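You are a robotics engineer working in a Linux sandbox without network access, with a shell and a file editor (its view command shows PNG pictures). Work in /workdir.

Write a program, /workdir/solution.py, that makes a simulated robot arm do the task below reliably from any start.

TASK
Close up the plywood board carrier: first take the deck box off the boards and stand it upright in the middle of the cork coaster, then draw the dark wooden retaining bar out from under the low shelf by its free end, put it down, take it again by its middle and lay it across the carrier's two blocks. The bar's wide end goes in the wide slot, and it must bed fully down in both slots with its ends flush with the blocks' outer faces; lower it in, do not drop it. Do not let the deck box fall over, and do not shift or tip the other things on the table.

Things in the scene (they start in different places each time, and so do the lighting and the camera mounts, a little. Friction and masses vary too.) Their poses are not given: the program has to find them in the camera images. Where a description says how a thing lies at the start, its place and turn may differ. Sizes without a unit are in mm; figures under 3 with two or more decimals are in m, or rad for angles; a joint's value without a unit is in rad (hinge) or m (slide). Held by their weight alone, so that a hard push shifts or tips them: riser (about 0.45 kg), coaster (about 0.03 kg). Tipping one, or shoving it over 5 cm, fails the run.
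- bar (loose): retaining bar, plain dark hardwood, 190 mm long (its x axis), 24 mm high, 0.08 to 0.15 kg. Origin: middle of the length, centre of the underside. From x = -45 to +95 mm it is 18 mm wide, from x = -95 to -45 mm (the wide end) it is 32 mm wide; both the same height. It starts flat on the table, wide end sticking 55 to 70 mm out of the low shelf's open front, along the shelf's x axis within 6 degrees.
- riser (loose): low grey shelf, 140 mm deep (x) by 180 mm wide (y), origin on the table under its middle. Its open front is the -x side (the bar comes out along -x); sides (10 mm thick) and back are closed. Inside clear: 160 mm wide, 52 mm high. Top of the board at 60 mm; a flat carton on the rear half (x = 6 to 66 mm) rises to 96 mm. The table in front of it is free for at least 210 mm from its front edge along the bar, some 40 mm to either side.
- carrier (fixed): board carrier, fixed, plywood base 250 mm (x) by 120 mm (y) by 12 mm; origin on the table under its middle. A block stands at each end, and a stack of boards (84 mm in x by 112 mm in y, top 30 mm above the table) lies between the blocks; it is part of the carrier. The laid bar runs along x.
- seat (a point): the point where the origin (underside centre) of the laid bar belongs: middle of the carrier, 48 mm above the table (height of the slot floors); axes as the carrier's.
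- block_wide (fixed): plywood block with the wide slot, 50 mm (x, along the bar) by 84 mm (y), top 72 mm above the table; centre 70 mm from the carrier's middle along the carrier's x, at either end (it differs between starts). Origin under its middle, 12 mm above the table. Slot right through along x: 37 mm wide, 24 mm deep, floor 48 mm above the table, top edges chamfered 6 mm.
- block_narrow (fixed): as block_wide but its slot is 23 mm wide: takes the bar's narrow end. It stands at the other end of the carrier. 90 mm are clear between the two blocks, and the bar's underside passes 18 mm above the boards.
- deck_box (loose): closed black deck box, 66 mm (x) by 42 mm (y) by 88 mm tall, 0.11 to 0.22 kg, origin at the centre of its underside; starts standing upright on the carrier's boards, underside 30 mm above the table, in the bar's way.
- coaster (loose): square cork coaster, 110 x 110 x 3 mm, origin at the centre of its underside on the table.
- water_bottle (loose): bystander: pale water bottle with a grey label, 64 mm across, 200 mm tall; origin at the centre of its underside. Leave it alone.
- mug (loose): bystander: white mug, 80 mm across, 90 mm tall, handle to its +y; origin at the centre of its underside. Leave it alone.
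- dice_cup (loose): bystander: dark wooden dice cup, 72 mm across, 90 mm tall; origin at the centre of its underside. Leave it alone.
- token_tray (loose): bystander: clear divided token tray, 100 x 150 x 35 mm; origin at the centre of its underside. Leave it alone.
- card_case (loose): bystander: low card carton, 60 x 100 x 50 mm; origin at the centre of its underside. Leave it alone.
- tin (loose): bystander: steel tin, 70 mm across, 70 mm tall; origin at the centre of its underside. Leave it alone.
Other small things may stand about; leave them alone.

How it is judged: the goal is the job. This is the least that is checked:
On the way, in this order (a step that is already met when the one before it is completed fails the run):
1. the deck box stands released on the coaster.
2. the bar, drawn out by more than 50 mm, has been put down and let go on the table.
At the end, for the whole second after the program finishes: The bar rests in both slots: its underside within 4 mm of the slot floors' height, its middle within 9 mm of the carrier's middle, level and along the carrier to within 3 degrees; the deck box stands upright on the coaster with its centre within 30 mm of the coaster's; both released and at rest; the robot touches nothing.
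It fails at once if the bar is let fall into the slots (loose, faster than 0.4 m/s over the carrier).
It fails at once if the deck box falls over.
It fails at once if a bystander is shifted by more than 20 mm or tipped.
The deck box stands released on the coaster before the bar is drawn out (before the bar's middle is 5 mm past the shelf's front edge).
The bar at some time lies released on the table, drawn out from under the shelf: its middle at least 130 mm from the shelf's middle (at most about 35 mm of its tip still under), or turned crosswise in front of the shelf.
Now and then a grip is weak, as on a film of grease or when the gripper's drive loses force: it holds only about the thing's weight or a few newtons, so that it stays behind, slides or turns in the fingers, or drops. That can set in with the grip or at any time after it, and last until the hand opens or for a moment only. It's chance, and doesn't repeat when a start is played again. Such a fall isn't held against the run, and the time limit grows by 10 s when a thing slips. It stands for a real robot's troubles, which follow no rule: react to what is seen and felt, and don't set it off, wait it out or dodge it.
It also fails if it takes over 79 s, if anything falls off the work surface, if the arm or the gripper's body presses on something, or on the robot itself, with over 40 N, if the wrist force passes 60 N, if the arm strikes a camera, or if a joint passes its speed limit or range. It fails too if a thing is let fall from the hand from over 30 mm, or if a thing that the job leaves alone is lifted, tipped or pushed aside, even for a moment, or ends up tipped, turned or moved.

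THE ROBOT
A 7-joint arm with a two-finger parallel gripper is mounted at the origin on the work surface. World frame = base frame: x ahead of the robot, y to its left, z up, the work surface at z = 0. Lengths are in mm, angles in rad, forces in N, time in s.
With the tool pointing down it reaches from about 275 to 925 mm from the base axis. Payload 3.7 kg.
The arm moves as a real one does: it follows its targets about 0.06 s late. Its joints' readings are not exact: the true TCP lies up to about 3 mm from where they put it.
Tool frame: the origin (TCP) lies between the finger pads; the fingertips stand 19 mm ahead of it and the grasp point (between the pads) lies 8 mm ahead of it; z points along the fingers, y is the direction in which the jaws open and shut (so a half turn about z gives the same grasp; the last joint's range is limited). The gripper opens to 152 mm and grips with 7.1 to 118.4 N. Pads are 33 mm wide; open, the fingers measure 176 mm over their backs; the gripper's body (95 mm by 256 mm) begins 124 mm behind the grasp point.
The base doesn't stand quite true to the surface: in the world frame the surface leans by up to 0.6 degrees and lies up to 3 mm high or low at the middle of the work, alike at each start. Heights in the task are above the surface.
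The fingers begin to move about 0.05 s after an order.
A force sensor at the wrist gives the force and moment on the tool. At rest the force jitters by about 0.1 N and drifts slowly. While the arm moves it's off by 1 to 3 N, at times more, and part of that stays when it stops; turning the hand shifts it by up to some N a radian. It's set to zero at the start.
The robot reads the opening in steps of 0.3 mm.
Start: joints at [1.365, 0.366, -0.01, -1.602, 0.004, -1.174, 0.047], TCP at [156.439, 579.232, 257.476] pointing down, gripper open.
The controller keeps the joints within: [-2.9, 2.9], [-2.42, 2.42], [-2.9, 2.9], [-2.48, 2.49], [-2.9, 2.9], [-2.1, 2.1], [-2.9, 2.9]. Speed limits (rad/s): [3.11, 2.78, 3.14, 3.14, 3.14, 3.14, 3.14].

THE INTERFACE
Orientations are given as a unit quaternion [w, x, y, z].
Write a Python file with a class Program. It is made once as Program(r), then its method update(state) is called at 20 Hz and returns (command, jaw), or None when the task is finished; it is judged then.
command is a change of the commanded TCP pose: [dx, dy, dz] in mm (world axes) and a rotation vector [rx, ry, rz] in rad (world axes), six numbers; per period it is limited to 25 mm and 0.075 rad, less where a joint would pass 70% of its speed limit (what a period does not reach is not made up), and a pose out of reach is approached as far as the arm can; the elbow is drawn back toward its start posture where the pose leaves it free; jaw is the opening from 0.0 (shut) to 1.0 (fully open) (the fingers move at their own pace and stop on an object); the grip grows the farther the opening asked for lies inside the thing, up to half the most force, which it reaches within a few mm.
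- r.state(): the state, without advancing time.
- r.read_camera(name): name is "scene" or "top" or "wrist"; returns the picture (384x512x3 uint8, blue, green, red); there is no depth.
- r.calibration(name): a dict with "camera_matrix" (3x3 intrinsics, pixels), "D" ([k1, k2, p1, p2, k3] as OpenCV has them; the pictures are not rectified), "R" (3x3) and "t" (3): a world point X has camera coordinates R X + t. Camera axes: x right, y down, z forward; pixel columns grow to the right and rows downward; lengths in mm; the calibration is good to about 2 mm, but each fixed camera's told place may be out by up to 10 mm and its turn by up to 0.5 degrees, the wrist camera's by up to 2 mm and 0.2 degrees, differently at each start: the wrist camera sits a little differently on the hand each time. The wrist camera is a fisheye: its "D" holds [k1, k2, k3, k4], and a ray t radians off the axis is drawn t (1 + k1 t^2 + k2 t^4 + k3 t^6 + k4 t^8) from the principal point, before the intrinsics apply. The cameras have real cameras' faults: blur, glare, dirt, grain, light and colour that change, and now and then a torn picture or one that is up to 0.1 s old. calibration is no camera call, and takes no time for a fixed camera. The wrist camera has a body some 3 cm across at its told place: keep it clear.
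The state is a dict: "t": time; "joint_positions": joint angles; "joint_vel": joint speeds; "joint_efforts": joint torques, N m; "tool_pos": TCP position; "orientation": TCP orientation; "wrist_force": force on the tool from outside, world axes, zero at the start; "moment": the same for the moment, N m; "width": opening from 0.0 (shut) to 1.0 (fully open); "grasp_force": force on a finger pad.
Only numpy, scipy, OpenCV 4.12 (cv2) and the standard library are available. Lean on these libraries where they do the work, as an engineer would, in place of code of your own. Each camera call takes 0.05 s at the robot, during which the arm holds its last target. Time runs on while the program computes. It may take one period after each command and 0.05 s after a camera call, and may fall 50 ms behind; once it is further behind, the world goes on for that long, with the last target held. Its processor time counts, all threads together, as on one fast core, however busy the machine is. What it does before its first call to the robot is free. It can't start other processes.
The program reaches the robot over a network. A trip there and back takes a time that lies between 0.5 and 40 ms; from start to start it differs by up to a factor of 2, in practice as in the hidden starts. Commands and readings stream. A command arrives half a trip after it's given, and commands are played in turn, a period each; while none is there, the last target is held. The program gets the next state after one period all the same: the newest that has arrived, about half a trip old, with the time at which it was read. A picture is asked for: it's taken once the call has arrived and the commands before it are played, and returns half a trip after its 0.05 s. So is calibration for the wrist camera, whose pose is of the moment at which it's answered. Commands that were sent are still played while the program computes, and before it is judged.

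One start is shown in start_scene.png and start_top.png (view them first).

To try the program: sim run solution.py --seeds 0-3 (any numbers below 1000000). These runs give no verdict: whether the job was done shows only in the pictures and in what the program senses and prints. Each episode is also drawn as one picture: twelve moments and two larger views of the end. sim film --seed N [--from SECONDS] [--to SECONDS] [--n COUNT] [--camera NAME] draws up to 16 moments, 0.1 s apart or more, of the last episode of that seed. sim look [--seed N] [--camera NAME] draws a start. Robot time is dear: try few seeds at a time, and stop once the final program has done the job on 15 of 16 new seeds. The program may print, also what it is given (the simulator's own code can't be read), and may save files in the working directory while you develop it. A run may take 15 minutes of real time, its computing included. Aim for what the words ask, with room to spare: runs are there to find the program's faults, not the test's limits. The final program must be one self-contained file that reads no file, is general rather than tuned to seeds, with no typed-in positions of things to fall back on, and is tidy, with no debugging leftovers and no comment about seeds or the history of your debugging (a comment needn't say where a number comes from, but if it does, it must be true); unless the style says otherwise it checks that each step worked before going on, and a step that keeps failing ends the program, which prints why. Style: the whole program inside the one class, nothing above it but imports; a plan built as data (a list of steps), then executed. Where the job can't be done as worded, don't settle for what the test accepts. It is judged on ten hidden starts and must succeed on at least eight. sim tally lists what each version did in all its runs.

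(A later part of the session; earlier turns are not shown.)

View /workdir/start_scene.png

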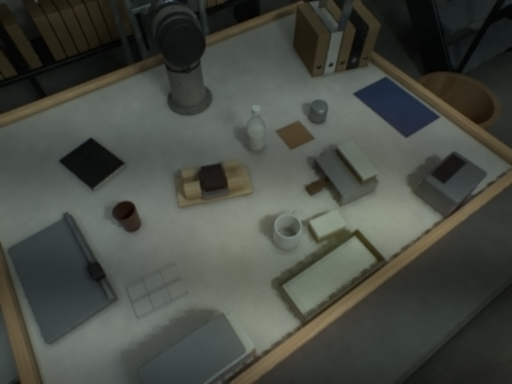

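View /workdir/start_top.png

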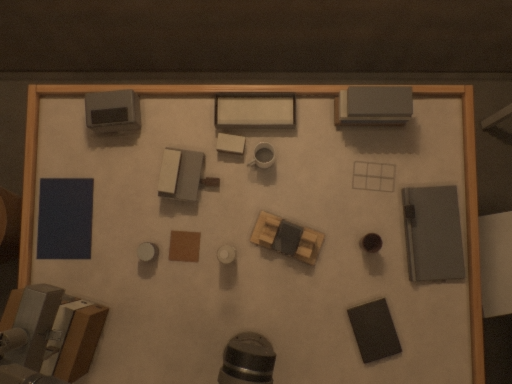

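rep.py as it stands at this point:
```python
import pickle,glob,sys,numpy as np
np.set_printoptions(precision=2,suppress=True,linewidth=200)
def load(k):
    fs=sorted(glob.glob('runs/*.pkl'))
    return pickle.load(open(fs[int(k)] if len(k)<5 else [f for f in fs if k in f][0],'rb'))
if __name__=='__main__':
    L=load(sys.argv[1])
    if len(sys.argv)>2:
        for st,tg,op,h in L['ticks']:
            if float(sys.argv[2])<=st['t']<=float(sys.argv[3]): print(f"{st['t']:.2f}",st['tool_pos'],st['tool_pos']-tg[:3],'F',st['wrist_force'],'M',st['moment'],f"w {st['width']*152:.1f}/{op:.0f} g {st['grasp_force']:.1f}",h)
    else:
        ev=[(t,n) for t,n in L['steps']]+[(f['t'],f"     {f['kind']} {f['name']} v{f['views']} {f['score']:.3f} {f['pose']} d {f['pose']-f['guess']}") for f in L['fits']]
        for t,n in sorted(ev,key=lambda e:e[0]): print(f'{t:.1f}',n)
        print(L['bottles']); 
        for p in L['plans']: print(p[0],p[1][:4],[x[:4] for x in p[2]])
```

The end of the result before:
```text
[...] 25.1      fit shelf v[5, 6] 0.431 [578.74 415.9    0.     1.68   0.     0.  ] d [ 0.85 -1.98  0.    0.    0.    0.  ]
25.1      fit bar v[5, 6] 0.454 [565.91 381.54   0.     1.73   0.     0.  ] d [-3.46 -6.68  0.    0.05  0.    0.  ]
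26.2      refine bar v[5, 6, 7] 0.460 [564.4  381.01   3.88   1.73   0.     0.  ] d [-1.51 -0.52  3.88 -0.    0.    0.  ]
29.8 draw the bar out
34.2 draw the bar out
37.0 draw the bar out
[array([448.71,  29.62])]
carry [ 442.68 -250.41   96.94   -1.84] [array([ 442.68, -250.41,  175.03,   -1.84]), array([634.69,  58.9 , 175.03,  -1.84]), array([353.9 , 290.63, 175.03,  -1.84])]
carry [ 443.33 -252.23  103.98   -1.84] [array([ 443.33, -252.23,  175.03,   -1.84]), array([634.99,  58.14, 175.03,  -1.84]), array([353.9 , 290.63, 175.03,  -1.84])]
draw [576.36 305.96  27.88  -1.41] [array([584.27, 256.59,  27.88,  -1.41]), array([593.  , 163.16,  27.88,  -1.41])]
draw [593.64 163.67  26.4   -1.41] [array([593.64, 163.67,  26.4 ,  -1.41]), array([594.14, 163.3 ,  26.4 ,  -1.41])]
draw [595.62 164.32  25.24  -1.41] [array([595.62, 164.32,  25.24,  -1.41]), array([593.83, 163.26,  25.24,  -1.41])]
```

```bash
cd /workdir; python3 rep.py -1 10.3 13.6; echo; python3 rep.py -1 19 21.5; echo;  python3 rep.py -1 28 40 | awk 'NR%2'
```

View /workdir/pics/film_17_0.png

```text
10.30 [ 442.26 -248.95  102.51] [-0.42  1.46 -2.44] F [-0.27 -2.22  0.37] M [-0.08  0.01 -0.02] w 75.9/76 g 0.0 None
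10.35 [ 442.38 -248.31  101.96] [-0.3   2.1  -2.98] F [-0.33 -2.44 -0.52] M [-0.12  0.01 -0.02] w 75.9/76 g 0.0 None
10.40 [ 442.31 -248.16  101.87] [-0.37  2.24 -3.08] F [-0.61 -1.78 -0.21] M [-0.07  0.03 -0.01] w 75.9/76 g 0.0 None
10.45 [ 442.28 -248.45  102.28] [-0.79  3.91 -5.32] F [-0.56 -1.71 -0.36] M [-0.09  0.01 -0.02] w 75.9/76 g 0.0 None
10.50 [ 442.41 -248.77  102.95] [-0.26  1.64 -2.  ] F [-0.19 -2.08  0.11] M [-0.08  0.02 -0.03] w 75.9/76 g 0.0 None
10.55 [ 442.76 -249.62  104.07] [ 0.08  0.79 -0.87] F [ 1.09 -1.67  0.24] M [-0.04 -0.11 -0.02] w 75.9/76 g 0.0 None
10.60 [ 442.88 -251.1   105.49] [ 0.2  -0.69  0.55] F [ 0.23 -2.9   0.6 ] M [-0.16 -0.02  0.  ] w 75.9/76 g 0.0 None
10.65 [ 443.14 -251.96  106.58] [ 0.46 -1.55  2.64] F [-0.04 -2.68  0.79] M [-0.12  0.03 -0.02] w 75.9/76 g 0.0 None
10.70 [ 443.51 -252.33  107.27] [ 0.83 -1.92  4.33] F [ 0.02 -2.31  0.63] M [-0.09  0.04 -0.04] w 75.9/76 g 0.0 None
10.75 [ 443.89 -252.47  107.51] [ 1.21 -2.06  5.57] F [-0.56 -2.17  0.7 ] M [-0.09  0.03 -0.02] w 75.9/76 g 0.0 None
10.80 [ 444.17 -252.36  107.29] [ 1.49 -1.95  6.34] F [-0.87 -2.12 -0.22] M [-0.07  0.06 -0.02] w 75.9/76 g 0.0 None
10.85 [ 444.46 -252.27  107.04] [ 1.78 -1.86  7.1 ] F [-0.68 -2.02 -0.3 ] M [-0.06  0.05 -0.02] w 75.9/76 g 0.0 None
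10.90 [ 444.4  -252.03  106.64] [ 1.72 -1.62  7.7 ] F [-0.02 -2.11  0.25] M [-0.08  0.03 -0.02] w 75.9/76 g 0.0 None
10.95 [ 443.69 -251.52  105.87] [ 1.01 -1.11  7.93] F [-0.74 -1.71 -0.  ] M [-0.01  0.12  0.  ] w 75.9/76 g 0.0 None
11.00 [ 443.6  -251.52  105.05] [ 0.93 -1.11  8.11] F [-0.31 -1.92 -0.24] M [-0.06  0.04 -0.02] w 75.9/76 g 0.0 None
11.05 [ 443.79 -251.69  104.28] [ 1.11 -1.28  7.33] F [ 0.06 -1.82 -0.03] M [-0.09  0.01 -0.01] w 75.9/76 g 0.0 None
11.10 [ 443.97 -251.82  103.56] [ 1.29 -1.41  6.61] F [-0.35 -2.34 -0.21] M [-0.08  0.03 -0.03] w 75.9/76 g 0.0 None
11.15 [ 443.96 -251.89  102.94] [ 1.28 -1.48  6.  ] F [-0.64 -1.94 -0.44] M [-0.08  0.05 -0.01] w 75.9/73 g 0.0 None
11.20 [ 443.87 -251.9   102.55] [ 1.19 -1.5   5.6 ] F [-0.7  -1.71 -0.22] M [-0.08  0.03  0.  ] w 75.9/69 g 0.0 None
11.25 [ 443.84 -251.93  102.22] [ 1.16 -1.52  5.27] F [-0.45 -1.89 -0.05] M [-0.07  0.05 -0.  ] w 74.9/66 g 0.0 None
11.30 [ 443.76 -251.97  101.91] [ 1.08 -1.56  4.96] F [-0.61 -2.15  0.1 ] M [-0.08  0.03 -0.02] w 72.3/63 g 0.0 None
11.35 [ 443.64 -251.97  101.6 ] [ 0.96 -1.57  4.66] F [-0.62 -2.02 -0.02] M [-0.07  0.04 -0.03] w 69.2/59 g 0.0 None
11.40 [ 443.55 -251.98  101.3 ] [ 0.87 -1.57  4.36] F [-0.51 -2.07 -0.06] M [-0.07  0.03 -0.01] w 65.8/56 g 0.0 None
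11.45 [ 443.47 -251.93  100.99] [ 0.79 -1.52  4.04] F [-0.52 -2.02 -0.23] M [-0.08  0.03 -0.02] w 62.7/53 g 0.0 None
11.50 [ 443.36 -251.92  100.68] [ 0.69 -1.51  3.74] F [-0.5  -1.94 -0.48] M [-0.07  0.02 -0.02] w 59.4/49 g 0.0 None
11.55 [ 443.29 -251.89  100.39] [ 0.61 -1.48  3.45] F [-0.42 -1.85 -0.04] M [-0.08  0.04 -0.  ] w 56.0/46 g 0.0 None
11.60 [ 443.17 -251.87  100.12] [ 0.49 -1.47  3.18] F [-0.55 -1.89  0.01] M [-0.09  0.02 -0.03] w 52.6/44 g 0.0 None
11.65 [ 443.08 -251.84   99.83] [ 0.4  -1.43  2.89] F [-0.37 -1.87  0.2 ] M [-0.08  0.03 -0.01] w 49.2/42 g 0.0 None
11.70 [ 442.95 -251.81   99.56] [ 0.27 -1.4   2.62] F [-0.52 -2.08  0.11] M [-0.08  0.   -0.02] w 46.4/40 g 0.0 None
11.75 [ 442.83 -251.76   99.27] [ 0.16 -1.35  2.33] F [-0.29 -2.23  0.1 ] M [-0.08  0.03 -0.03] w 44.1/38 g 0.0 None
11.80 [ 442.86 -251.79   99.07] [ 0.18 -1.38  2.13] F [ 0.17 -2.1   0.22] M [-0.1  -0.09 -0.02] w 42.0/36 g 0.1 None
11.85 [ 442.9  -251.81   99.02] [ 0.22 -1.41  2.07] F [-3.57  2.37 22.31] M [ 1.16  0.84 -0.01] w 41.7/35 g 59.2 None
11.90 [ 442.92 -251.85   98.98] [ 0.25 -1.44  2.04] F [-6.94  6.39 38.09] M [ 2.27  1.83 -0.  ] w 41.7/33 g 59.2 None
11.95 [ 442.97 -251.88   98.96] [ 0.29 -1.48  2.01] F [-10.71  10.09  50.97] M [ 3.08  2.73 -0.01] w 41.7/31 g 59.2 None
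12.00 [ 443.23 -252.15   99.02] [ 0.55 -1.74  2.08] F [-6.06  4.47 31.2 ] M [ 1.72  1.49 -0.02] w 41.7/29 g 59.2 None
12.05 [ 443.31 -252.25   98.97] [ 0.63 -1.84  2.03] F [-5.23  4.32 35.08] M [ 1.7   1.19 -0.01] w 41.7/27 g 59.2 None
12.10 [ 443.32 -252.24   98.97] [ 0.64 -1.83  2.02] F [-5.36  3.93 34.5 ] M [ 1.6   1.25 -0.03] w 41.7/27 g 59.2 None
12.15 [ 443.34 -252.21   98.97] [ 0.66 -1.81  2.03] F [-4.45  3.36 32.86] M [ 1.43  1.   -0.02] w 41.7/27 g 59.2 None
12.20 [ 443.3  -252.24   98.97] [ 0.63 -1.83  2.03] F [-3.93  2.88 31.83] M [ 1.29  0.82 -0.02] w 41.7/27 g 59.2 None
12.25 [ 443.32 -252.23   98.97] [ 0.64 -1.83  2.03] F [-3.64  2.71 31.33] M [ 1.22  0.71 -0.01] w 41.7/27 g 59.2 None
12.30 [ 443.34 -252.22   98.96] [ 0.67 -1.81  2.02] F [-3.45  2.44 30.67] M [ 1.12  0.61 -0.03] w 41.7/27 g 59.2 None
12.35 [ 443.34 -252.21   98.97] [ 0.67 -1.8   2.03] F [-2.94  2.07 30.05] M [ 1.04  0.5  -0.04] w 41.7/27 g 59.2 box
12.40 [ 443.32 -252.23   98.97] [ 0.65 -1.82  2.03] F [-2.73  1.85 29.59] M [ 0.94  0.39 -0.03] w 41.7/27 g 59.2 box
12.45 [ 443.35 -252.25   98.99] [ 0.67 -1.84  2.05] F [-2.41  1.49 28.92] M [ 0.84  0.26 -0.04] w 41.7/27 g 59.2 box
12.50 [ 443.35 -252.2    98.97] [ 0.67 -1.8   2.03] F [-1.95  1.26 28.4 ] M [ 0.78  0.17 -0.03] w 41.7/27 g 59.2 box
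12.55 [ 443.31 -252.23   98.97] [ 0.64 -1.82  2.03] F [-1.69  0.98 27.79] M [ 0.7   0.07 -0.03] w 41.7/27 g 59.2 box
12.60 [ 443.33 -252.23   98.98] [ 0.65 -1.83  2.03] F [-1.23  0.71 27.23] M [ 0.64 -0.05 -0.03] w 41.7/27 g 59.2 box
12.65 [ 443.35 -252.25   98.98] [ 0.6  -1.65  1.31] F [-2.14  1.47 29.31] M [ 0.83  0.22 -0.04] w 41.7/27 g 59.2 box
12.70 [ 443.36 -252.23   98.97] [ 0.48 -1.26 -0.14] F [-2.1   1.41 28.44] M [ 0.82  0.2  -0.03] w 41.7/27 g 59.2 box
12.75 [ 443.36 -252.22   99.  ] [ 0.32 -0.8  -1.87] F [-2.04  0.93 18.15] M [ 0.75  0.23 -0.03] w 41.7/27 g 59.2 box
12.80 [ 443.44 -252.39   99.05] [ 0.23 -0.5  -3.58] F [-0.28 -1.38 -0.69] M [ 0.05 -0.02 -0.02] w 41.7/27 g 59.2 box
12.85 [ 443.53 -252.82   99.36] [ 0.23 -0.66 -4.31] F [-0.17 -1.99 -1.94] M [-0.09 -0.05 -0.02] w 41.7/27 g 59.2 box
12.90 [ 442.46 -252.81  100.11] [-0.87 -0.58 -3.87] F [-0.02 -2.15 -2.24] M [-0.11 -0.05 -0.02] w 41.7/27 g 59.2 box
12.95 [ 440.63 -252.23  101.28] [-2.7   0.01 -2.7 ] F [-0.9  -2.16 -1.23] M [-0.05  0.07 -0.02] w 41.7/27 g 59.2 box
13.00 [ 439.66 -251.93  102.47] [-3.66  0.3  -1.51] F [-0.72 -2.24 -1.25] M [-0.06  0.07 -0.02] w 41.7/27 g 59.2 box
13.05 [ 439.56 -251.92  103.45] [-3.76  0.32 -0.53] F [-0.48 -2.14 -1.09] M [-0.07  0.02 -0.02] w 41.7/27 g 59.2 box
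13.10 [ 440.06 -252.12  104.25] [-3.27  0.11  0.27] F [-0.38 -1.44 -1.49] M [-0.06  0.04 -0.02] w 41.7/27 g 59.2 box
13.15 [ 441.06 -252.56  105.04] [-2.26 -0.32  1.06] F [ 0.02 -2.21 -1.35] M [-0.08 -0.01 -0.03] w 41.7/27 g 59.2 box
13.20 [ 441.97 -252.93  105.66] [-1.36 -0.69  1.69] F [-0.27 -1.92 -0.95] M [-0.09 -0.01 -0.03] w 41.7/27 g 59.2 box
13.25 [ 442.55 -253.15  106.1 ] [-0.77 -0.91  2.13] F [-0.23 -1.91 -1.34] M [-0.09 -0.01 -0.02] w 41.7/27 g 59.2 box
13.30 [ 442.91 -253.3   106.42] [-0.41 -1.06  2.44] F [-0.16 -2.1  -1.76] M [-0.07  0.01 -0.01] w 41.7/27 g 59.2 box
13.35 [ 443.15 -253.41  106.62] [-0.17 -1.17  2.65] F [-0.29 -2.02 -1.36] M [-0.09  0.03 -0.02] w 41.7/27 g 59.2 box
13.40 [ 443.33 -253.52  106.81] [-0.   -1.28  2.84] F [-0.44 -1.96 -1.43] M [-0.07  0.01 -0.03] w 41.7/27 g 59.2 box
13.45 [ 443.51 -253.59  106.96] [ 0.18 -1.35  1.35] F [-0.63 -1.74 -1.25] M [-0.07  0.02 -0.03] w 41.7/27 g 59.2 box
13.50 [ 443.62 -253.62  107.06] [ 0.29 -1.39 -1.8 ] F [-0.53 -1.89 -1.58] M [-0.08  0.02 -0.02] w 41.7/27 g 59.2 box
13.55 [ 443.4  -253.5   107.39] [ 0.07 -1.27 -6.34] F [-0.71 -1.64 -2.64] M [-0.09  0.03 -0.01] w 41.7/27 g 59.2 box
13.60 [ 443.01 -253.3   108.99] [ -0.32  -1.06 -11.24] F [-0.79 -1.62 -3.56] M [-0.06  0.06 -0.02] w 41.7/27 g 59.2 box

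19.00 [359.01 293.31 167.18] [ 5.12  2.68 22.4 ] F [ 0.48 -1.71 -0.46] M [ 0.05 -0.13 -0.03] w 41.7/27 g 59.2 box
19.05 [358.37 292.78 160.55] [ 4.47  2.15 21.27] F [-0.44 -1.94 -1.02] M [-0.03 -0.   -0.01] w 41.7/27 g 59.2 box
19.10 [357.21 291.71 153.73] [ 3.32  1.08 19.94] F [-0.8  -2.36 -1.6 ] M [-0.09  0.05 -0.01] w 41.7/27 g 59.2 box
19.15 [356.28 290.82 147.22] [ 2.39  0.19 18.94] F [-1.27 -2.92 -1.35] M [-0.1   0.04 -0.  ] w 41.7/27 g 59.2 box
19.20 [355.72 290.25 141.15] [ 1.83 -0.38 18.37] F [-1.26 -2.22 -0.88] M [-0.09  0.03 -0.02] w 41.7/27 g 59.2 box
19.25 [355.38 289.92 135.35] [ 1.49 -0.71 18.06] F [-1.87 -2.06 -1.35] M [-0.08  0.04 -0.01] w 41.7/27 g 59.2 box
19.30 [355.17 289.71 129.74] [ 1.27 -0.92 17.96] F [-1.3  -1.96 -1.36] M [-0.09  0.01 -0.01] w 41.7/27 g 59.2 box
19.35 [355.03 289.58 124.19] [ 1.13 -1.05 17.91] F [-0.41 -2.45 -2.57] M [-0.08  0.03 -0.  ] w 41.7/27 g 59.2 box
19.40 [354.92 289.47 118.7 ] [ 1.03 -1.16 17.92] F [-0.45 -2.32 -2.56] M [-0.07  0.03 -0.01] w 41.7/27 g 59.2 box
19.45 [354.83 289.42 113.21] [ 0.93 -1.21 17.92] F [-1.05 -1.26 -1.26] M [-0.07  0.03 -0.01] w 41.7/27 g 59.2 box
19.50 [354.74 289.34 107.69] [ 0.85 -1.29 17.91] F [-0.3  -1.76 -1.28] M [-0.06  0.03 -0.01] w 41.7/27 g 59.2 box
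19.55 [354.69 289.28 102.17] [ 0.8  -1.35 17.39] F [-0.34 -2.16 -1.93] M [-0.07  0.01 -0.02] w 41.7/27 g 59.2 box
19.60 [354.65 289.25  96.66] [ 0.76 -1.38 15.52] F [ 0.12 -1.5  -2.1 ] M [-0.07  0.01 -0.  ] w 41.7/27 g 59.2 box
19.65 [354.58 289.17  91.26] [ 0.69 -1.46 12.38] F [-0.28 -1.2  -1.63] M [-0.07  0.03 -0.02] w 41.7/27 g 59.2 box
19.70 [354.34 288.95  86.4 ] [ 0.45 -1.68  8.4 ] F [-0.3  -2.16 -2.79] M [-0.06  0.01 -0.01] w 41.7/27 g 59.2 box
19.75 [354.05 288.7   82.73] [ 0.16 -1.93  4.73] F [-0.98 -2.2  -2.39] M [-0.1   0.02 -0.01] w 41.7/27 g 59.2 box
19.80 [353.85 288.5   80.6 ] [-0.05 -2.13  2.6 ] F [-0.8  -1.79 -2.72] M [-0.08  0.03 -0.01] w 41.7/27 g 59.2 box
19.85 [353.88 288.5   79.99] [-0.02 -2.13  1.99] F [-0.32 -1.83 -2.26] M [-0.07 -0.   -0.02] w 41.7/27 g 59.2 box
19.90 [353.84 288.44  80.03] [-0.06 -2.19  2.03] F [-0.61 -1.87 -1.6 ] M [-0.06  0.01 -0.02] w 41.7/27 g 59.2 box
19.95 [353.74 288.34  80.09] [-0.16 -2.29  2.09] F [-0.27 -1.89 -1.25] M [-0.07 -0.01 -0.01] w 41.7/27 g 59.2 box
20.00 [353.63 288.24  80.12] [-0.53 -4.78  4.24] F [-0.17 -1.72 -1.37] M [-0.05  0.01 -0.02] w 41.7/27 g 59.2 box
20.05 [353.53 288.16  80.16] [-0.37 -2.47  2.16] F [-0.41 -1.97 -1.5 ] M [-0.06  0.01  0.  ] w 41.7/27 g 59.2 box
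20.10 [353.3  288.42  80.09] [-0.59 -2.21  2.09] F [-0.36 -3.53 -0.23] M [-0.21  0.05 -0.01] w 41.7/27 g 59.2 box
20.15 [352.95 289.33  79.32] [-0.94 -1.29  1.32] F [-0.27 -1.84 -1.27] M [-0.01  0.02 -0.02] w 41.7/27 g 59.2 box
20.20 [352.46 289.58  78.76] [-1.44 -1.05  1.36] F [-0.61 -1.85 -1.46] M [-0.05  0.05 -0.  ] w 41.7/27 g 59.2 box
20.25 [352.2  289.56  78.53] [-1.7  -1.07  1.73] F [-0.51 -1.81 -1.58] M [-0.07  0.02 -0.01] w 41.7/27 g 59.2 box
20.30 [352.1  289.33  78.38] [-1.79 -1.3   2.18] F [-0.45 -1.9  -1.03] M [-0.07  0.   -0.  ] w 41.7/27 g 59.2 box
20.35 [352.31 289.41  77.98] [-1.58 -1.22  2.38] F [-0.34 -1.78 -1.15] M [-0.05 -0.01 -0.02] w 41.7/27 g 59.2 box
20.40 [352.56 289.53  77.37] [-1.33 -1.1   2.37] F [-0.34 -1.86 -1.13] M [-0.05  0.   -0.01] w 41.7/27 g 59.2 box
20.45 [352.65 289.58  76.66] [-1.24 -1.05  2.26] F [-0.48 -1.77 -1.37] M [-0.07  0.   -0.02] w 41.7/27 g 59.2 box
20.50 [352.81 289.69  76.03] [-1.08 -0.94  2.23] F [-1.05 -2.63 -1.86] M [-0.15  0.07 -0.02] w 41.7/27 g 59.2 box
20.55 [353.42 290.23  75.57] [-0.48 -0.4   2.37] F [-0.33 -2.02 -1.51] M [-0.08 -0.02 -0.01] w 41.7/27 g 59.2 box
20.60 [353.98 290.75  75.12] [0.09 0.12 2.52] F [ 0.21 -1.83 -1.39] M [-0.06 -0.01 -0.01] w 41.7/27 g 59.2 box
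20.65 [354.14 290.86  74.88] [0.24 0.23 0.  ] F [-8.39 -5.42 34.77] M [-1.02  2.29 -0.03] w 41.7/27 g 59.2 box
20.70 [354.18 290.89  74.84] [ 0.29  0.26 -0.04] F [-12.28  -7.19  45.27] M [-1.51  3.53 -0.  ] w 41.7/29 g 59.2 None
20.75 [354.36 290.99  74.91] [0.47 0.36 0.03] F [-8.46 -6.54 23.66] M [-1.3   2.12 -0.02] w 41.7/32 g 59.2 None
20.80 [354.93 291.34  75.09] [1.03 0.71 0.2 ] F [-0.52 -2.04 -1.29] M [-0.08  0.03 -0.02] w 41.7/34 g 59.2 None
20.85 [355.12 291.45  75.22] [1.22 0.82 0.34] F [-0.53 -2.06 -1.24] M [-0.1   0.04 -0.01] w 41.7/36 g 59.2 None
20.90 [355.02 291.56  75.26] [1.12 0.93 0.38] F [-0.51 -1.99 -1.74] M [-0.07  0.03 -0.01] w 41.7/39 g 59.2 None
20.95 [355.   291.7   75.34] [1.1  1.07 0.46] F [-0.66 -1.94 -1.4 ] M [-0.07  0.04 -0.  ] w 41.7/41 g 59.2 None
21.00 [355.08 291.8   75.44] [1.18 1.17 0.56] F [-0.65 -2.02 -1.4 ] M [-0.09  0.03 -0.  ] w 41.7/43 g 59.2 None
21.05 [355.21 291.9   75.56] [1.31 1.27 0.68] F [-0.54 -1.92 -1.41] M [-0.07  0.04 -0.01] w 41.7/46 g 35.3 None
21.10 [355.34 292.    75.69] [1.45 1.37 0.81] F [-0.26 -1.88  0.03] M [-0.07  0.04 -0.02] w 42.5/52 g 0.0 None
21.15 [355.48 292.08  75.8 ] [1.58 1.45 0.92] F [-0.27 -1.77  0.11] M [-0.08  0.03 -0.02] w 44.1/58 g 0.0 None
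21.20 [355.61 292.18  75.93] [1.72 1.56 1.05] F [-0.36 -1.91  0.36] M [-0.08  0.03 -0.01] w 46.7/64 g 0.0 None
21.25 [355.64 292.23  76.01] [1.75 1.6  1.13] F [-0.27 -1.92  0.21] M [-0.09  0.02 -0.  ] w 51.6/70 g 0.0 None
21.30 [355.7  292.27  76.08] [1.8  1.64 1.2 ] F [-0.45 -1.68  0.16] M [-0.09  0.04 -0.02] w 57.3/76 g 0.0 None
21.35 [355.73 292.29  76.15] [1.83 1.67 1.27] F [-0.47 -1.94  0.26] M [-0.1   0.03 -0.01] w 63.2/76 g 0.0 None
21.40 [355.68 292.29  76.24] [1.78 1.66 1.36] F [-0.09 -1.3   0.24] M [-0.05 -0.03 -0.02] w 69.2/76 g 0.0 None
21.45 [355.35 292.04  76.3 ] [1.45 1.41 1.42] F [-0.5  -2.01  0.02] M [-0.09  0.02 -0.01] w 73.6/76 g 0.0 None
21.50 [355.18 291.87  76.35] [1.28 1.24 0.04] F [-0.53 -1.82 -0.17] M [-0.06  0.04 -0.01] w 75.2/76 g 0.0 None

28.00 [576.4  306.29  35.41] [ 0.04  0.32 -0.47] F [ 0.04 -1.81  0.23] M [-0.07 -0.02 -0.02] w 58.1/58 g 0.0 None
28.10 [576.39 306.2   35.41] [ 0.03  0.24 -0.47] F [ 0.02 -1.86  0.09] M [-0.05  0.02 -0.02] w 58.1/58 g 0.0 None
28.20 [576.42 306.02  35.41] [0.06 0.05 1.53] F [-0.14 -1.87 -0.03] M [-0.08  0.   -0.02] w 58.1/58 g 0.0 None
28.30 [576.54 305.87  35.43] [ 0.17 -0.1   3.55] F [-0.78 -2.06  0.04] M [-0.12  0.08 -0.01] w 58.1/58 g 0.0 None
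28.40 [577.99 306.51  35.47] [1.63 0.54 5.59] F [-0.11 -1.99  0.33] M [-0.08 -0.   -0.03] w 58.1/58 g 0.0 None
28.50 [579.31 307.05  35.45] [2.94 1.09 7.57] F [-0.36 -2.15  0.05] M [-0.07  0.01 -0.  ] w 58.1/58 g 0.0 None
28.60 [578.92 307.25  33.64] [2.55 1.28 5.75] F [ 0.19 -1.93 -0.36] M [-0.06  0.01 -0.02] w 58.1/58 g 0.0 None
28.70 [577.68 306.89  31.16] [1.32 0.92 3.28] F [ 0.02 -1.86  0.04] M [-0.07  0.03 -0.02] w 58.1/52 g 0.0 None
28.80 [577.28 306.78  30.3 ] [0.92 0.81 2.41] F [ 0.22 -1.91  0.3 ] M [-0.06 -0.01 -0.02] w 54.4/45 g 0.0 None
28.90 [577.02 306.77  29.98] [0.66 0.81 2.09] F [-0.   -1.85  0.07] M [-0.07 -0.01 -0.02] w 48.5/39 g 0.0 None
29.00 [577.   306.59  29.78] [0.63 0.63 1.9 ] F [ 0.27 -1.82  0.18] M [-0.07  0.   -0.01] w 42.2/34 g 0.0 None
29.10 [576.96 306.44  29.64] [0.59 0.48 1.76] F [ 0.08 -1.74  0.14] M [-0.07  0.   -0.02] w 36.3/30 g 0.0 None
29.20 [576.94 306.36  29.56] [0.57 0.4  1.68] F [-0.07 -2.02  0.28] M [-0.09  0.06 -0.01] w 32.1/26 g 0.1 None
29.30 [576.94 306.36  29.54] [0.57 0.4  1.66] F [ 0.27 -1.5   0.99] M [ 0.01 -0.07 -0.02] w 31.6/23 g 59.2 None
29.40 [576.91 306.33  29.55] [0.55 0.37 1.67] F [ 0.24 -1.49  1.9 ] M [ 0.03 -0.07 -0.04] w 31.6/19 g 59.2 None
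29.50 [576.83 306.27  29.48] [0.47 0.3  1.59] F [ 0.31 -1.36  0.82] M [-0.01 -0.1  -0.02] w 31.9/17 g 7.4 None
29.60 [576.81 306.17  29.38] [0.45 0.2  1.5 ] F [ 0.19 -1.65  0.53] M [-0.04 -0.07 -0.02] w 31.9/17 g 6.8 None
29.70 [576.77 306.17  29.34] [0.41 0.21 1.46] F [ 0.35 -1.69  0.47] M [-0.04 -0.08 -0.03] w 31.9/17 g 6.8 None
29.80 [576.77 306.14  29.35] [0.41 0.18 0.97] F [ 0.19 -1.74  0.61] M [-0.05 -0.08 -0.03] w 31.9/17 g 6.8 bar
29.90 [576.74 306.14  29.35] [ 0.38  0.18 -1.28] F [ 0.28 -1.68  0.28] M [-0.07 -0.08 -0.04] w 31.9/17 g 6.8 bar
30.00 [576.69 306.14  29.35] [ 0.33  0.18 -3.29] F [ 0.2  -1.79  0.01] M [-0.07 -0.04 -0.04] w 31.9/17 g 6.8 bar
30.10 [576.29 305.94  29.37] [-0.07 -0.03 -3.51] F [ 0.08 -1.9   0.82] M [-0.04 -0.09 -0.02] w 31.9/17 g 6.8 bar
30.20 [574.92 305.14  29.36] [-2.09  3.25 -3.52] F [ 0.12 -1.94  0.48] M [-0.04 -0.07 -0.02] w 31.9/17 g 6.8 bar
30.30 [574.78 304.94  29.71] [-3.76 12.55 -3.17] F [ 0.24 -1.9  -1.23] M [-0.08  0.   -0.02] w 31.9/17 g 6.8 bar
30.40 [577.07 302.86  32.57] [-3.2  21.34 -0.31] F [ 1.55  1.17 -0.1 ] M [ 0.3  -0.16 -0.03] w 31.9/17 g 6.8 bar
30.50 [578.82 291.26  34.66] [-3.19 20.6   1.78] F [-0.54 -1.43 -0.54] M [-0.07  0.08 -0.02] w 31.9/17 g 6.8 bar
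30.60 [581.39 277.39  35.22] [-2.28 17.6   2.34] F [ 0.11 -2.46 -0.53] M [-0.09  0.   -0.01] w 31.9/17 g 6.8 bar
30.70 [583.74 264.7   35.14] [-1.25 15.83  2.25] F [-0.58 -1.53 -0.39] M [-0.07 -0.01 -0.03] w 31.9/17 g 6.8 bar
30.80 [585.45 252.98  34.92] [-0.56 15.06  2.03] F [-0.17 -1.45 -0.42] M [-0.06 -0.   -0.01] w 31.9/17 g 6.8 bar
30.90 [586.58 241.66  34.72] [-0.45 14.69  1.84] F [-0.06 -2.09 -0.4 ] M [-0.06 -0.01 -0.01] w 31.9/17 g 6.8 bar
31.00 [587.59 230.65  34.7 ] [-0.47 14.63  1.81] F [-0.35 -1.43 -0.03] M [-0.08  0.01 -0.02] w 31.9/17 g 6.8 bar
31.10 [588.6  219.74  34.69] [-0.48 14.68  1.81] F [ 0.01 -2.26 -0.09] M [-0.06  0.01 -0.01] w 31.9/17 g 6.8 bar
31.20 [589.61 208.88  34.69] [-0.49 14.77  1.8 ] F [-0.08 -1.6  -0.13] M [-0.06  0.   -0.01] w 31.9/17 g 6.8 bar
31.30 [590.62 198.01  34.67] [-0.51 14.85  1.78] F [ 0.2  -0.82 -0.98] M [-0.07  0.02 -0.03] w 31.9/17 g 6.8 bar
31.40 [591.64 187.07  34.65] [-0.52 14.86  1.77] F [-0.55 -2.14 -0.25] M [-0.06  0.01 -0.02] w 31.9/17 g 6.8 bar
31.50 [592.65 176.14  34.65] [-0.18 11.19  1.76] F [-0.77 -1.26 -0.03] M [-0.05 -0.   -0.  ] w 31.9/17 g 6.8 bar
31.60 [593.58 166.38  34.72] [0.58 3.22 1.84] F [-0.11 -3.44 -0.17] M [-0.21 -0.01 -0.02] w 31.9/17 g 6.8 bar
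31.70 [594.1  162.09  34.78] [ 1.1  -1.07  1.9 ] F [ 0.19 -2.95 -0.42] M [-0.22 -0.01 -0.01] w 31.9/17 g 6.8 bar
31.80 [594.11 162.2   34.76] [ 1.11 -0.96  1.88] F [ 0.11 -2.24 -0.44] M [-0.13  0.   -0.02] w 31.9/17 g 6.8 bar
31.90 [594.06 162.27  34.74] [ 1.07 -0.89  2.46] F [ 0.02 -1.68 -0.61] M [-0.06 -0.   -0.02] w 31.9/17 g 6.8 bar
32.00 [594.03 162.33  34.74] [ 1.04 -0.83  3.66] F [ 0.15 -1.85 -0.52] M [-0.09 -0.01 -0.02] w 31.9/17 g 6.8 bar
32.10 [594.95 162.58  34.75] [ 1.95 -0.58  4.86] F [-0.12 -1.37 -0.54] M [-0.04  0.03 -0.01] w 31.9/17 g 6.8 bar
32.20 [595.9  162.07  34.82] [ 2.9  -1.09  6.14] F [ 0.   -2.02 -0.51] M [-0.09  0.03 -0.  ] w 31.9/17 g 6.8 bar
32.30 [596.73 162.07  34.87] [ 3.73 -1.09  7.39] F [ 0.21 -1.98 -0.63] M [-0.1   0.03 -0.02] w 31.9/17 g 6.8 bar
32.40 [596.54 162.07  33.81] [ 3.54 -1.09  7.52] F [ 0.15 -1.83  0.17] M [-0.1   0.   -0.01] w 31.9/17 g 6.8 bar
32.50 [595.28 162.55  31.04] [ 2.29 -0.61  5.96] F [ 0.33 -1.29  0.88] M [-0.11 -0.03 -0.03] w 31.9/17 g 6.8 bar
32.60 [594.62 163.18  28.49] [1.62 0.02 4.61] F [ 0.19 -2.29  0.75] M [-0.08 -0.07 -0.04] w 31.9/17 g 6.8 bar
32.70 [594.15 163.52  26.52] [1.15 0.36 3.84] F [ 0.49 -1.82  0.81] M [-0.07 -0.07 -0.04] w 31.9/17 g 6.8 bar
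32.80 [593.95 163.69  25.  ] [0.95 0.53 3.52] F [ 0.23 -1.95  0.77] M [-0.07 -0.08 -0.03] w 31.9/17 g 6.8 bar
32.90 [593.91 163.76  23.7 ] [0.91 0.6  3.41] F [ 0.37 -1.94  0.7 ] M [-0.07 -0.09 -0.02] w 31.9/17 g 6.8 bar
33.00 [593.87 163.73  22.46] [0.87 0.57 2.57] F [-0.01 -1.98  0.91] M [-0.07 -0.1  -0.04] w 31.9/17 g 6.8 bar
33.10 [593.76 163.68  21.49] [0.77 0.52 1.61] F [ 0.24 -1.6   0.71] M [-0.06 -0.07 -0.04] w 31.9/17 g 6.8 bar
33.20 [593.66 163.69  21.39] [0.66 0.53 1.51] F [ 0.19 -1.76  0.27] M [-0.04 -0.04 -0.02] w 31.9/17 g 6.8 bar
33.30 [593.64 163.67  21.4 ] [0.64 0.51 1.51] F [ 0.1  -1.74 -0.15] M [-0.06 -0.02 -0.02] w 31.9/17 g 6.8 bar
33.40 [593.6  163.62  21.4 ] [ 0.38  0.29 -0.72] F [ 0.06 -1.71 -0.37] M [-0.07 -0.   -0.02] w 31.9/17 g 6.8 bar
33.50 [593.59 163.61  21.43] [ 0.05  0.02 -3.94] F [ 0.14 -1.83 -0.09] M [-0.1  -0.02 -0.01] w 31.9/17 g 6.8 bar
33.60 [592.39 163.45  21.49] [-1.25 -0.22 -4.91] F [ 0.89 -1.83 -0.58] M [-0.05 -0.08 -0.03] w 31.9/17 g 6.8 bar
33.70 [589.62 162.84  21.53] [-4.02 -0.83 -4.87] F [ 0.17 -1.7   0.52] M [-0.04 -0.06 -0.03] w 31.9/17 g 6.8 bar
33.80 [589.25 162.72  22.31] [-4.38 -0.95 -4.09] F [-0.27 -2.25 -0.88] M [-0.07  0.07 -0.01] w 31.9/17 g 6.8 bar
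33.90 [591.27 163.31  24.54] [-2.37 -0.36 -1.86] F [ 0.49 -2.2  -0.04] M [-0.08 -0.02 -0.02] w 31.9/17 g 6.8 bar
34.00 [593.01 163.84  26.42] [-0.63  0.17  0.03] F [ 0.26 -2.18  0.17] M [-0.07  0.   -0.02] w 31.9/17 g 6.8 bar
34.10 [593.76 163.99  27.4 ] [0.12 0.31 1.  ] F [ 0.05 -1.94 -0.29] M [-0.07  0.01 -0.01] w 31.9/17 g 6.8 bar
34.20 [594.08 164.09  27.78] [0.44 0.42 1.38] F [ 0.03 -1.93 -0.6 ] M [-0.08  0.02 -0.02] w 31.9/17 g 6.8 bar
34.30 [594.24 164.1   27.93] [0.6  0.42 0.03] F [-0.03 -1.92 -0.6 ] M [-0.08  0.01 -0.01] w 31.9/17 g 6.8 bar
34.40 [594.2  164.1   28.58] [ 0.56  0.43 -1.82] F [ 0.03 -1.99 -1.03] M [-0.06 -0.01 -0.02] w 31.9/17 g 6.8 bar
34.50 [594.2  164.03  30.87] [ 0.56  0.36 -0.53] F [ 0.08 -1.77 -0.38] M [-0.07  0.03 -0.01] w 31.9/17 g 6.8 bar
34.60 [594.71 164.18  33.33] [0.95 0.6  1.93] F [-0.08 -2.17  0.17] M [-0.07  0.03 -0.01] w 31.9/17 g 6.8 bar
34.70 [594.87 164.18  33.78] [0.85 0.79 2.39] F [-0.02 -1.82 -0.57] M [-0.07 -0.01 -0.01] w 31.9/17 g 6.8 bar
34.80 [594.89 164.19  33.81] [0.75 0.89 2.41] F [-0.02 -1.69 -0.46] M [-0.06  0.02 -0.01] w 31.9/17 g 6.8 bar
34.90 [594.89 164.18  33.8 ] [0.75 0.88 2.41] F [-0.05 -1.9  -0.39] M [-0.08  0.01 -0.01] w 31.9/17 g 6.8 bar
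35.00 [594.71 164.52  33.74] [0.57 1.22 2.35] F [-0.18 -1.6  -0.8 ] M [-0.04  0.03 -0.02] w 31.9/17 g 6.8 bar
35.10 [594.71 164.61  33.76] [0.56 1.31 3.57] F [ 0.24 -1.86 -0.47] M [-0.07 -0.01 -0.03] w 31.9/17 g 6.8 bar
35.20 [594.69 164.66  33.76] [0.55 1.37 4.76] F [ 0.06 -1.78 -0.45] M [-0.09 -0.02 -0.03] w 31.9/17 g 6.8 bar
35.30 [594.65 164.7   33.73] [0.51 1.4  5.93] F [-0.05 -1.83 -0.42] M [-0.09  0.01 -0.01] w 31.9/17 g 6.8 bar
35.40 [594.9  164.82  33.73] [0.76 1.52 7.13] F [-0.53 -2.   -0.83] M [-0.12  0.09  0.01] w 31.9/17 g 6.8 bar
35.50 [596.28 165.32  33.  ] [2.13 2.02 7.61] F [ 0.06 -2.07  0.32] M [-0.09 -0.   -0.01] w 31.9/17 g 6.8 bar
35.60 [596.56 165.41  30.64] [2.41 2.12 6.44] F [-0.08 -1.99 -0.43] M [-0.09  0.02 -0.02] w 31.9/17 g 6.8 bar
35.70 [596.7  165.5   28.31] [2.56 2.2  5.32] F [-0.11 -2.02 -0.66] M [-0.1   0.04  0.01] w 31.9/17 g 6.8 bar
35.80 [596.91 165.56  26.57] [2.77 2.26 4.77] F [-0.02 -1.89  0.48] M [-0.09  0.07 -0.02] w 31.9/17 g 6.8 bar
35.90 [597.3  165.7   25.24] [3.16 2.4  4.65] F [-0.29 -2.1   0.95] M [-0.11  0.09 -0.01] w 31.9/17 g 6.8 bar
36.00 [597.7  165.84  24.09] [3.56 2.54 4.69] F [-0.16 -2.04  0.98] M [-0.1   0.11 -0.  ] w 31.9/17 g 6.8 bar
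36.10 [596.89 165.63  22.45] [2.74 2.34 4.05] F [ 0.26 -1.97  0.83] M [-0.06 -0.05 -0.03] w 31.9/17 g 6.8 bar
36.20 [595.82 165.26  20.83] [1.68 1.97 2.43] F [ 0.   -2.07  0.51] M [-0.08 -0.06 -0.05] w 31.9/17 g 6.8 bar
36.30 [595.44 164.87  20.22] [1.29 1.57 1.82] F [-0.1  -1.87  6.35] M [ 0.08 -0.1  -0.01] w 31.9/17 g 8.0 bar
36.40 [595.6  164.4   20.24] [1.46 1.1  1.84] F [ 0.01 -1.39  5.49] M [ 0.08 -0.11  0.  ] w 31.9/17 g 6.8 bar
36.50 [595.61 164.28  20.24] [1.31 0.87 1.12] F [ 0.   -1.53  5.65] M [ 0.09 -0.09 -0.01] w 31.9/17 g 6.8 bar
36.60 [595.63 164.26  20.22] [ 0.64  0.38 -2.06] F [-0.   -1.52  5.63] M [ 0.08 -0.11 -0.02] w 31.9/17 g 6.8 bar
36.70 [595.62 164.25  20.22] [ 0.05 -0.03 -4.75] F [-0.05 -1.58  5.75] M [ 0.07 -0.09 -0.02] w 31.9/17 g 6.8 bar
36.80 [594.6  163.88  20.28] [-1.02 -0.43 -4.96] F [ 0.36 -1.77  9.48] M [ 0.07 -0.31 -0.03] w 31.9/17 g 8.0 bar
36.90 [593.88 163.72  20.3 ] [-1.74 -0.6  -4.93] F [ 0.56 -1.78 12.47] M [ 0.11 -0.38 -0.04] w 31.9/17 g 7.8 bar
37.00 [593.89 163.67  20.31] [-1.73 -0.65 -4.92] F [ 0.64 -1.68 12.52] M [ 0.11 -0.41 -0.02] w 31.9/17 g 7.2 bar
37.10 [593.88 163.68  20.3 ] [-1.74 -0.64 -5.44] F [ 0.7  -1.81 12.53] M [ 0.13 -0.39 -0.02] w 31.9/17 g 7.0 bar
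37.20 [593.9  163.34  20.32] [-1.72 -0.98 -7.67] F [ 0.89 -1.93  9.74] M [ 0.15 -0.34 -0.01] w 31.9/17 g 5.9 bar
37.30 [592.64 162.54  20.44] [-2.98 -1.78 -9.54] F [ 0.93 -2.07  3.65] M [ 0.02 -0.22 -0.04] w 31.9/17 g 3.6 bar
37.40 [590.76 161.98  21.89] [-4.86 -2.34 -8.35] F [ 0.25 -2.16 -0.66] M [-0.09 -0.02 -0.04] w 31.9/17 g 5.1 bar
37.50 [591.59 162.29  25.22] [-3.13 -1.5  -5.01] F [-0.07 -2.6  -0.63] M [-0.08  0.02 -0.01] w 31.9/17 g 6.7 bar
37.60 [593.64 163.01  28.21] [-0.18 -0.25 -2.02] F [ 0.14 -1.77 -0.75] M [-0.06 -0.04 -0.01] w 31.9/17 g 6.8 bar
37.70 [594.32 163.26  30.29] [ 0.49 -0.01  0.05] F [ 0.13 -2.18 -0.33] M [-0.09  0.01 -0.02] w 31.9/17 g 6.8 bar
37.80 [594.77 163.03  31.46] [ 0.94 -0.23  1.23] F [-0.01 -2.03 -0.33] M [-0.1  -0.02 -0.02] w 31.9/17 g 6.8 bar
37.90 [594.73 162.52  31.7 ] [ 0.9  -0.74  1.46] F [-0.16 -1.96 -0.08] M [-0.07 -0.   -0.03] w 31.9/17 g 6.8 bar
38.00 [594.7  162.44  31.73] [ 0.87 -0.83  2.69] F [ 0.12 -1.82 -0.49] M [-0.06  0.   -0.02] w 31.9/17 g 6.8 bar
38.10 [594.68 162.43  31.7 ] [ 0.85 -0.83  3.86] F [ 0.08 -1.88 -0.22] M [-0.06 -0.02 -0.04] w 31.9/17 g 6.8 bar
38.20 [594.69 162.42  31.72] [ 0.86 -0.85  5.08] F [ 0.08 -1.91 -0.32] M [-0.07 -0.02 -0.02] w 31.9/17 g 6.8 bar
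38.30 [594.69 162.46  31.71] [ 0.87 -0.8   6.28] F [ 0.14 -1.81 -0.55] M [-0.08  0.   -0.03] w 31.9/17 g 6.8 bar
38.40 [596.07 162.88  31.71] [ 2.24 -0.38  7.47] F [-0.15 -2.25 -0.18] M [-0.11  0.03 -0.01] w 31.9/17 g 6.8 bar
38.50 [597.35 163.22  31.19] [ 3.53 -0.04  8.16] F [-0.19 -2.07  0.04] M [-0.1   0.05 -0.02] w 31.9/17 g 6.8 bar
38.60 [597.39 163.62  28.84] [3.56 0.35 7.  ] F [-0.33 -1.59 -0.77] M [-0.04  0.03 -0.01] w 31.9/17 g 6.8 bar
38.70 [597.35 163.6   26.33] [3.52 0.34 5.69] F [ 0.42 -1.99  0.24] M [-0.08  0.05 -0.01] w 31.9/17 g 6.8 bar
38.80 [597.48 163.59  24.45] [3.65 0.33 5.01] F [ 0.09 -1.87  0.64] M [-0.11  0.12 -0.01] w 31.9/17 g 6.8 bar
38.90 [597.84 163.67  23.05] [4.01 0.41 4.82] F [-0.05 -2.11  1.11] M [-0.1   0.09 -0.01] w 31.9/17 g 6.8 bar
39.00 [596.93 163.35  21.28] [3.1  0.09 4.04] F [ 0.25 -1.71  0.7 ] M [-0.06 -0.05 -0.02] w 31.9/17 g 6.8 bar
39.10 [596.42 163.14  20.11] [ 2.59 -0.13  0.  ] F [-2.03 -3.49 30.05] M [-0.12  0.08 -0.02] w 31.9/17 g 18.8 bar
```

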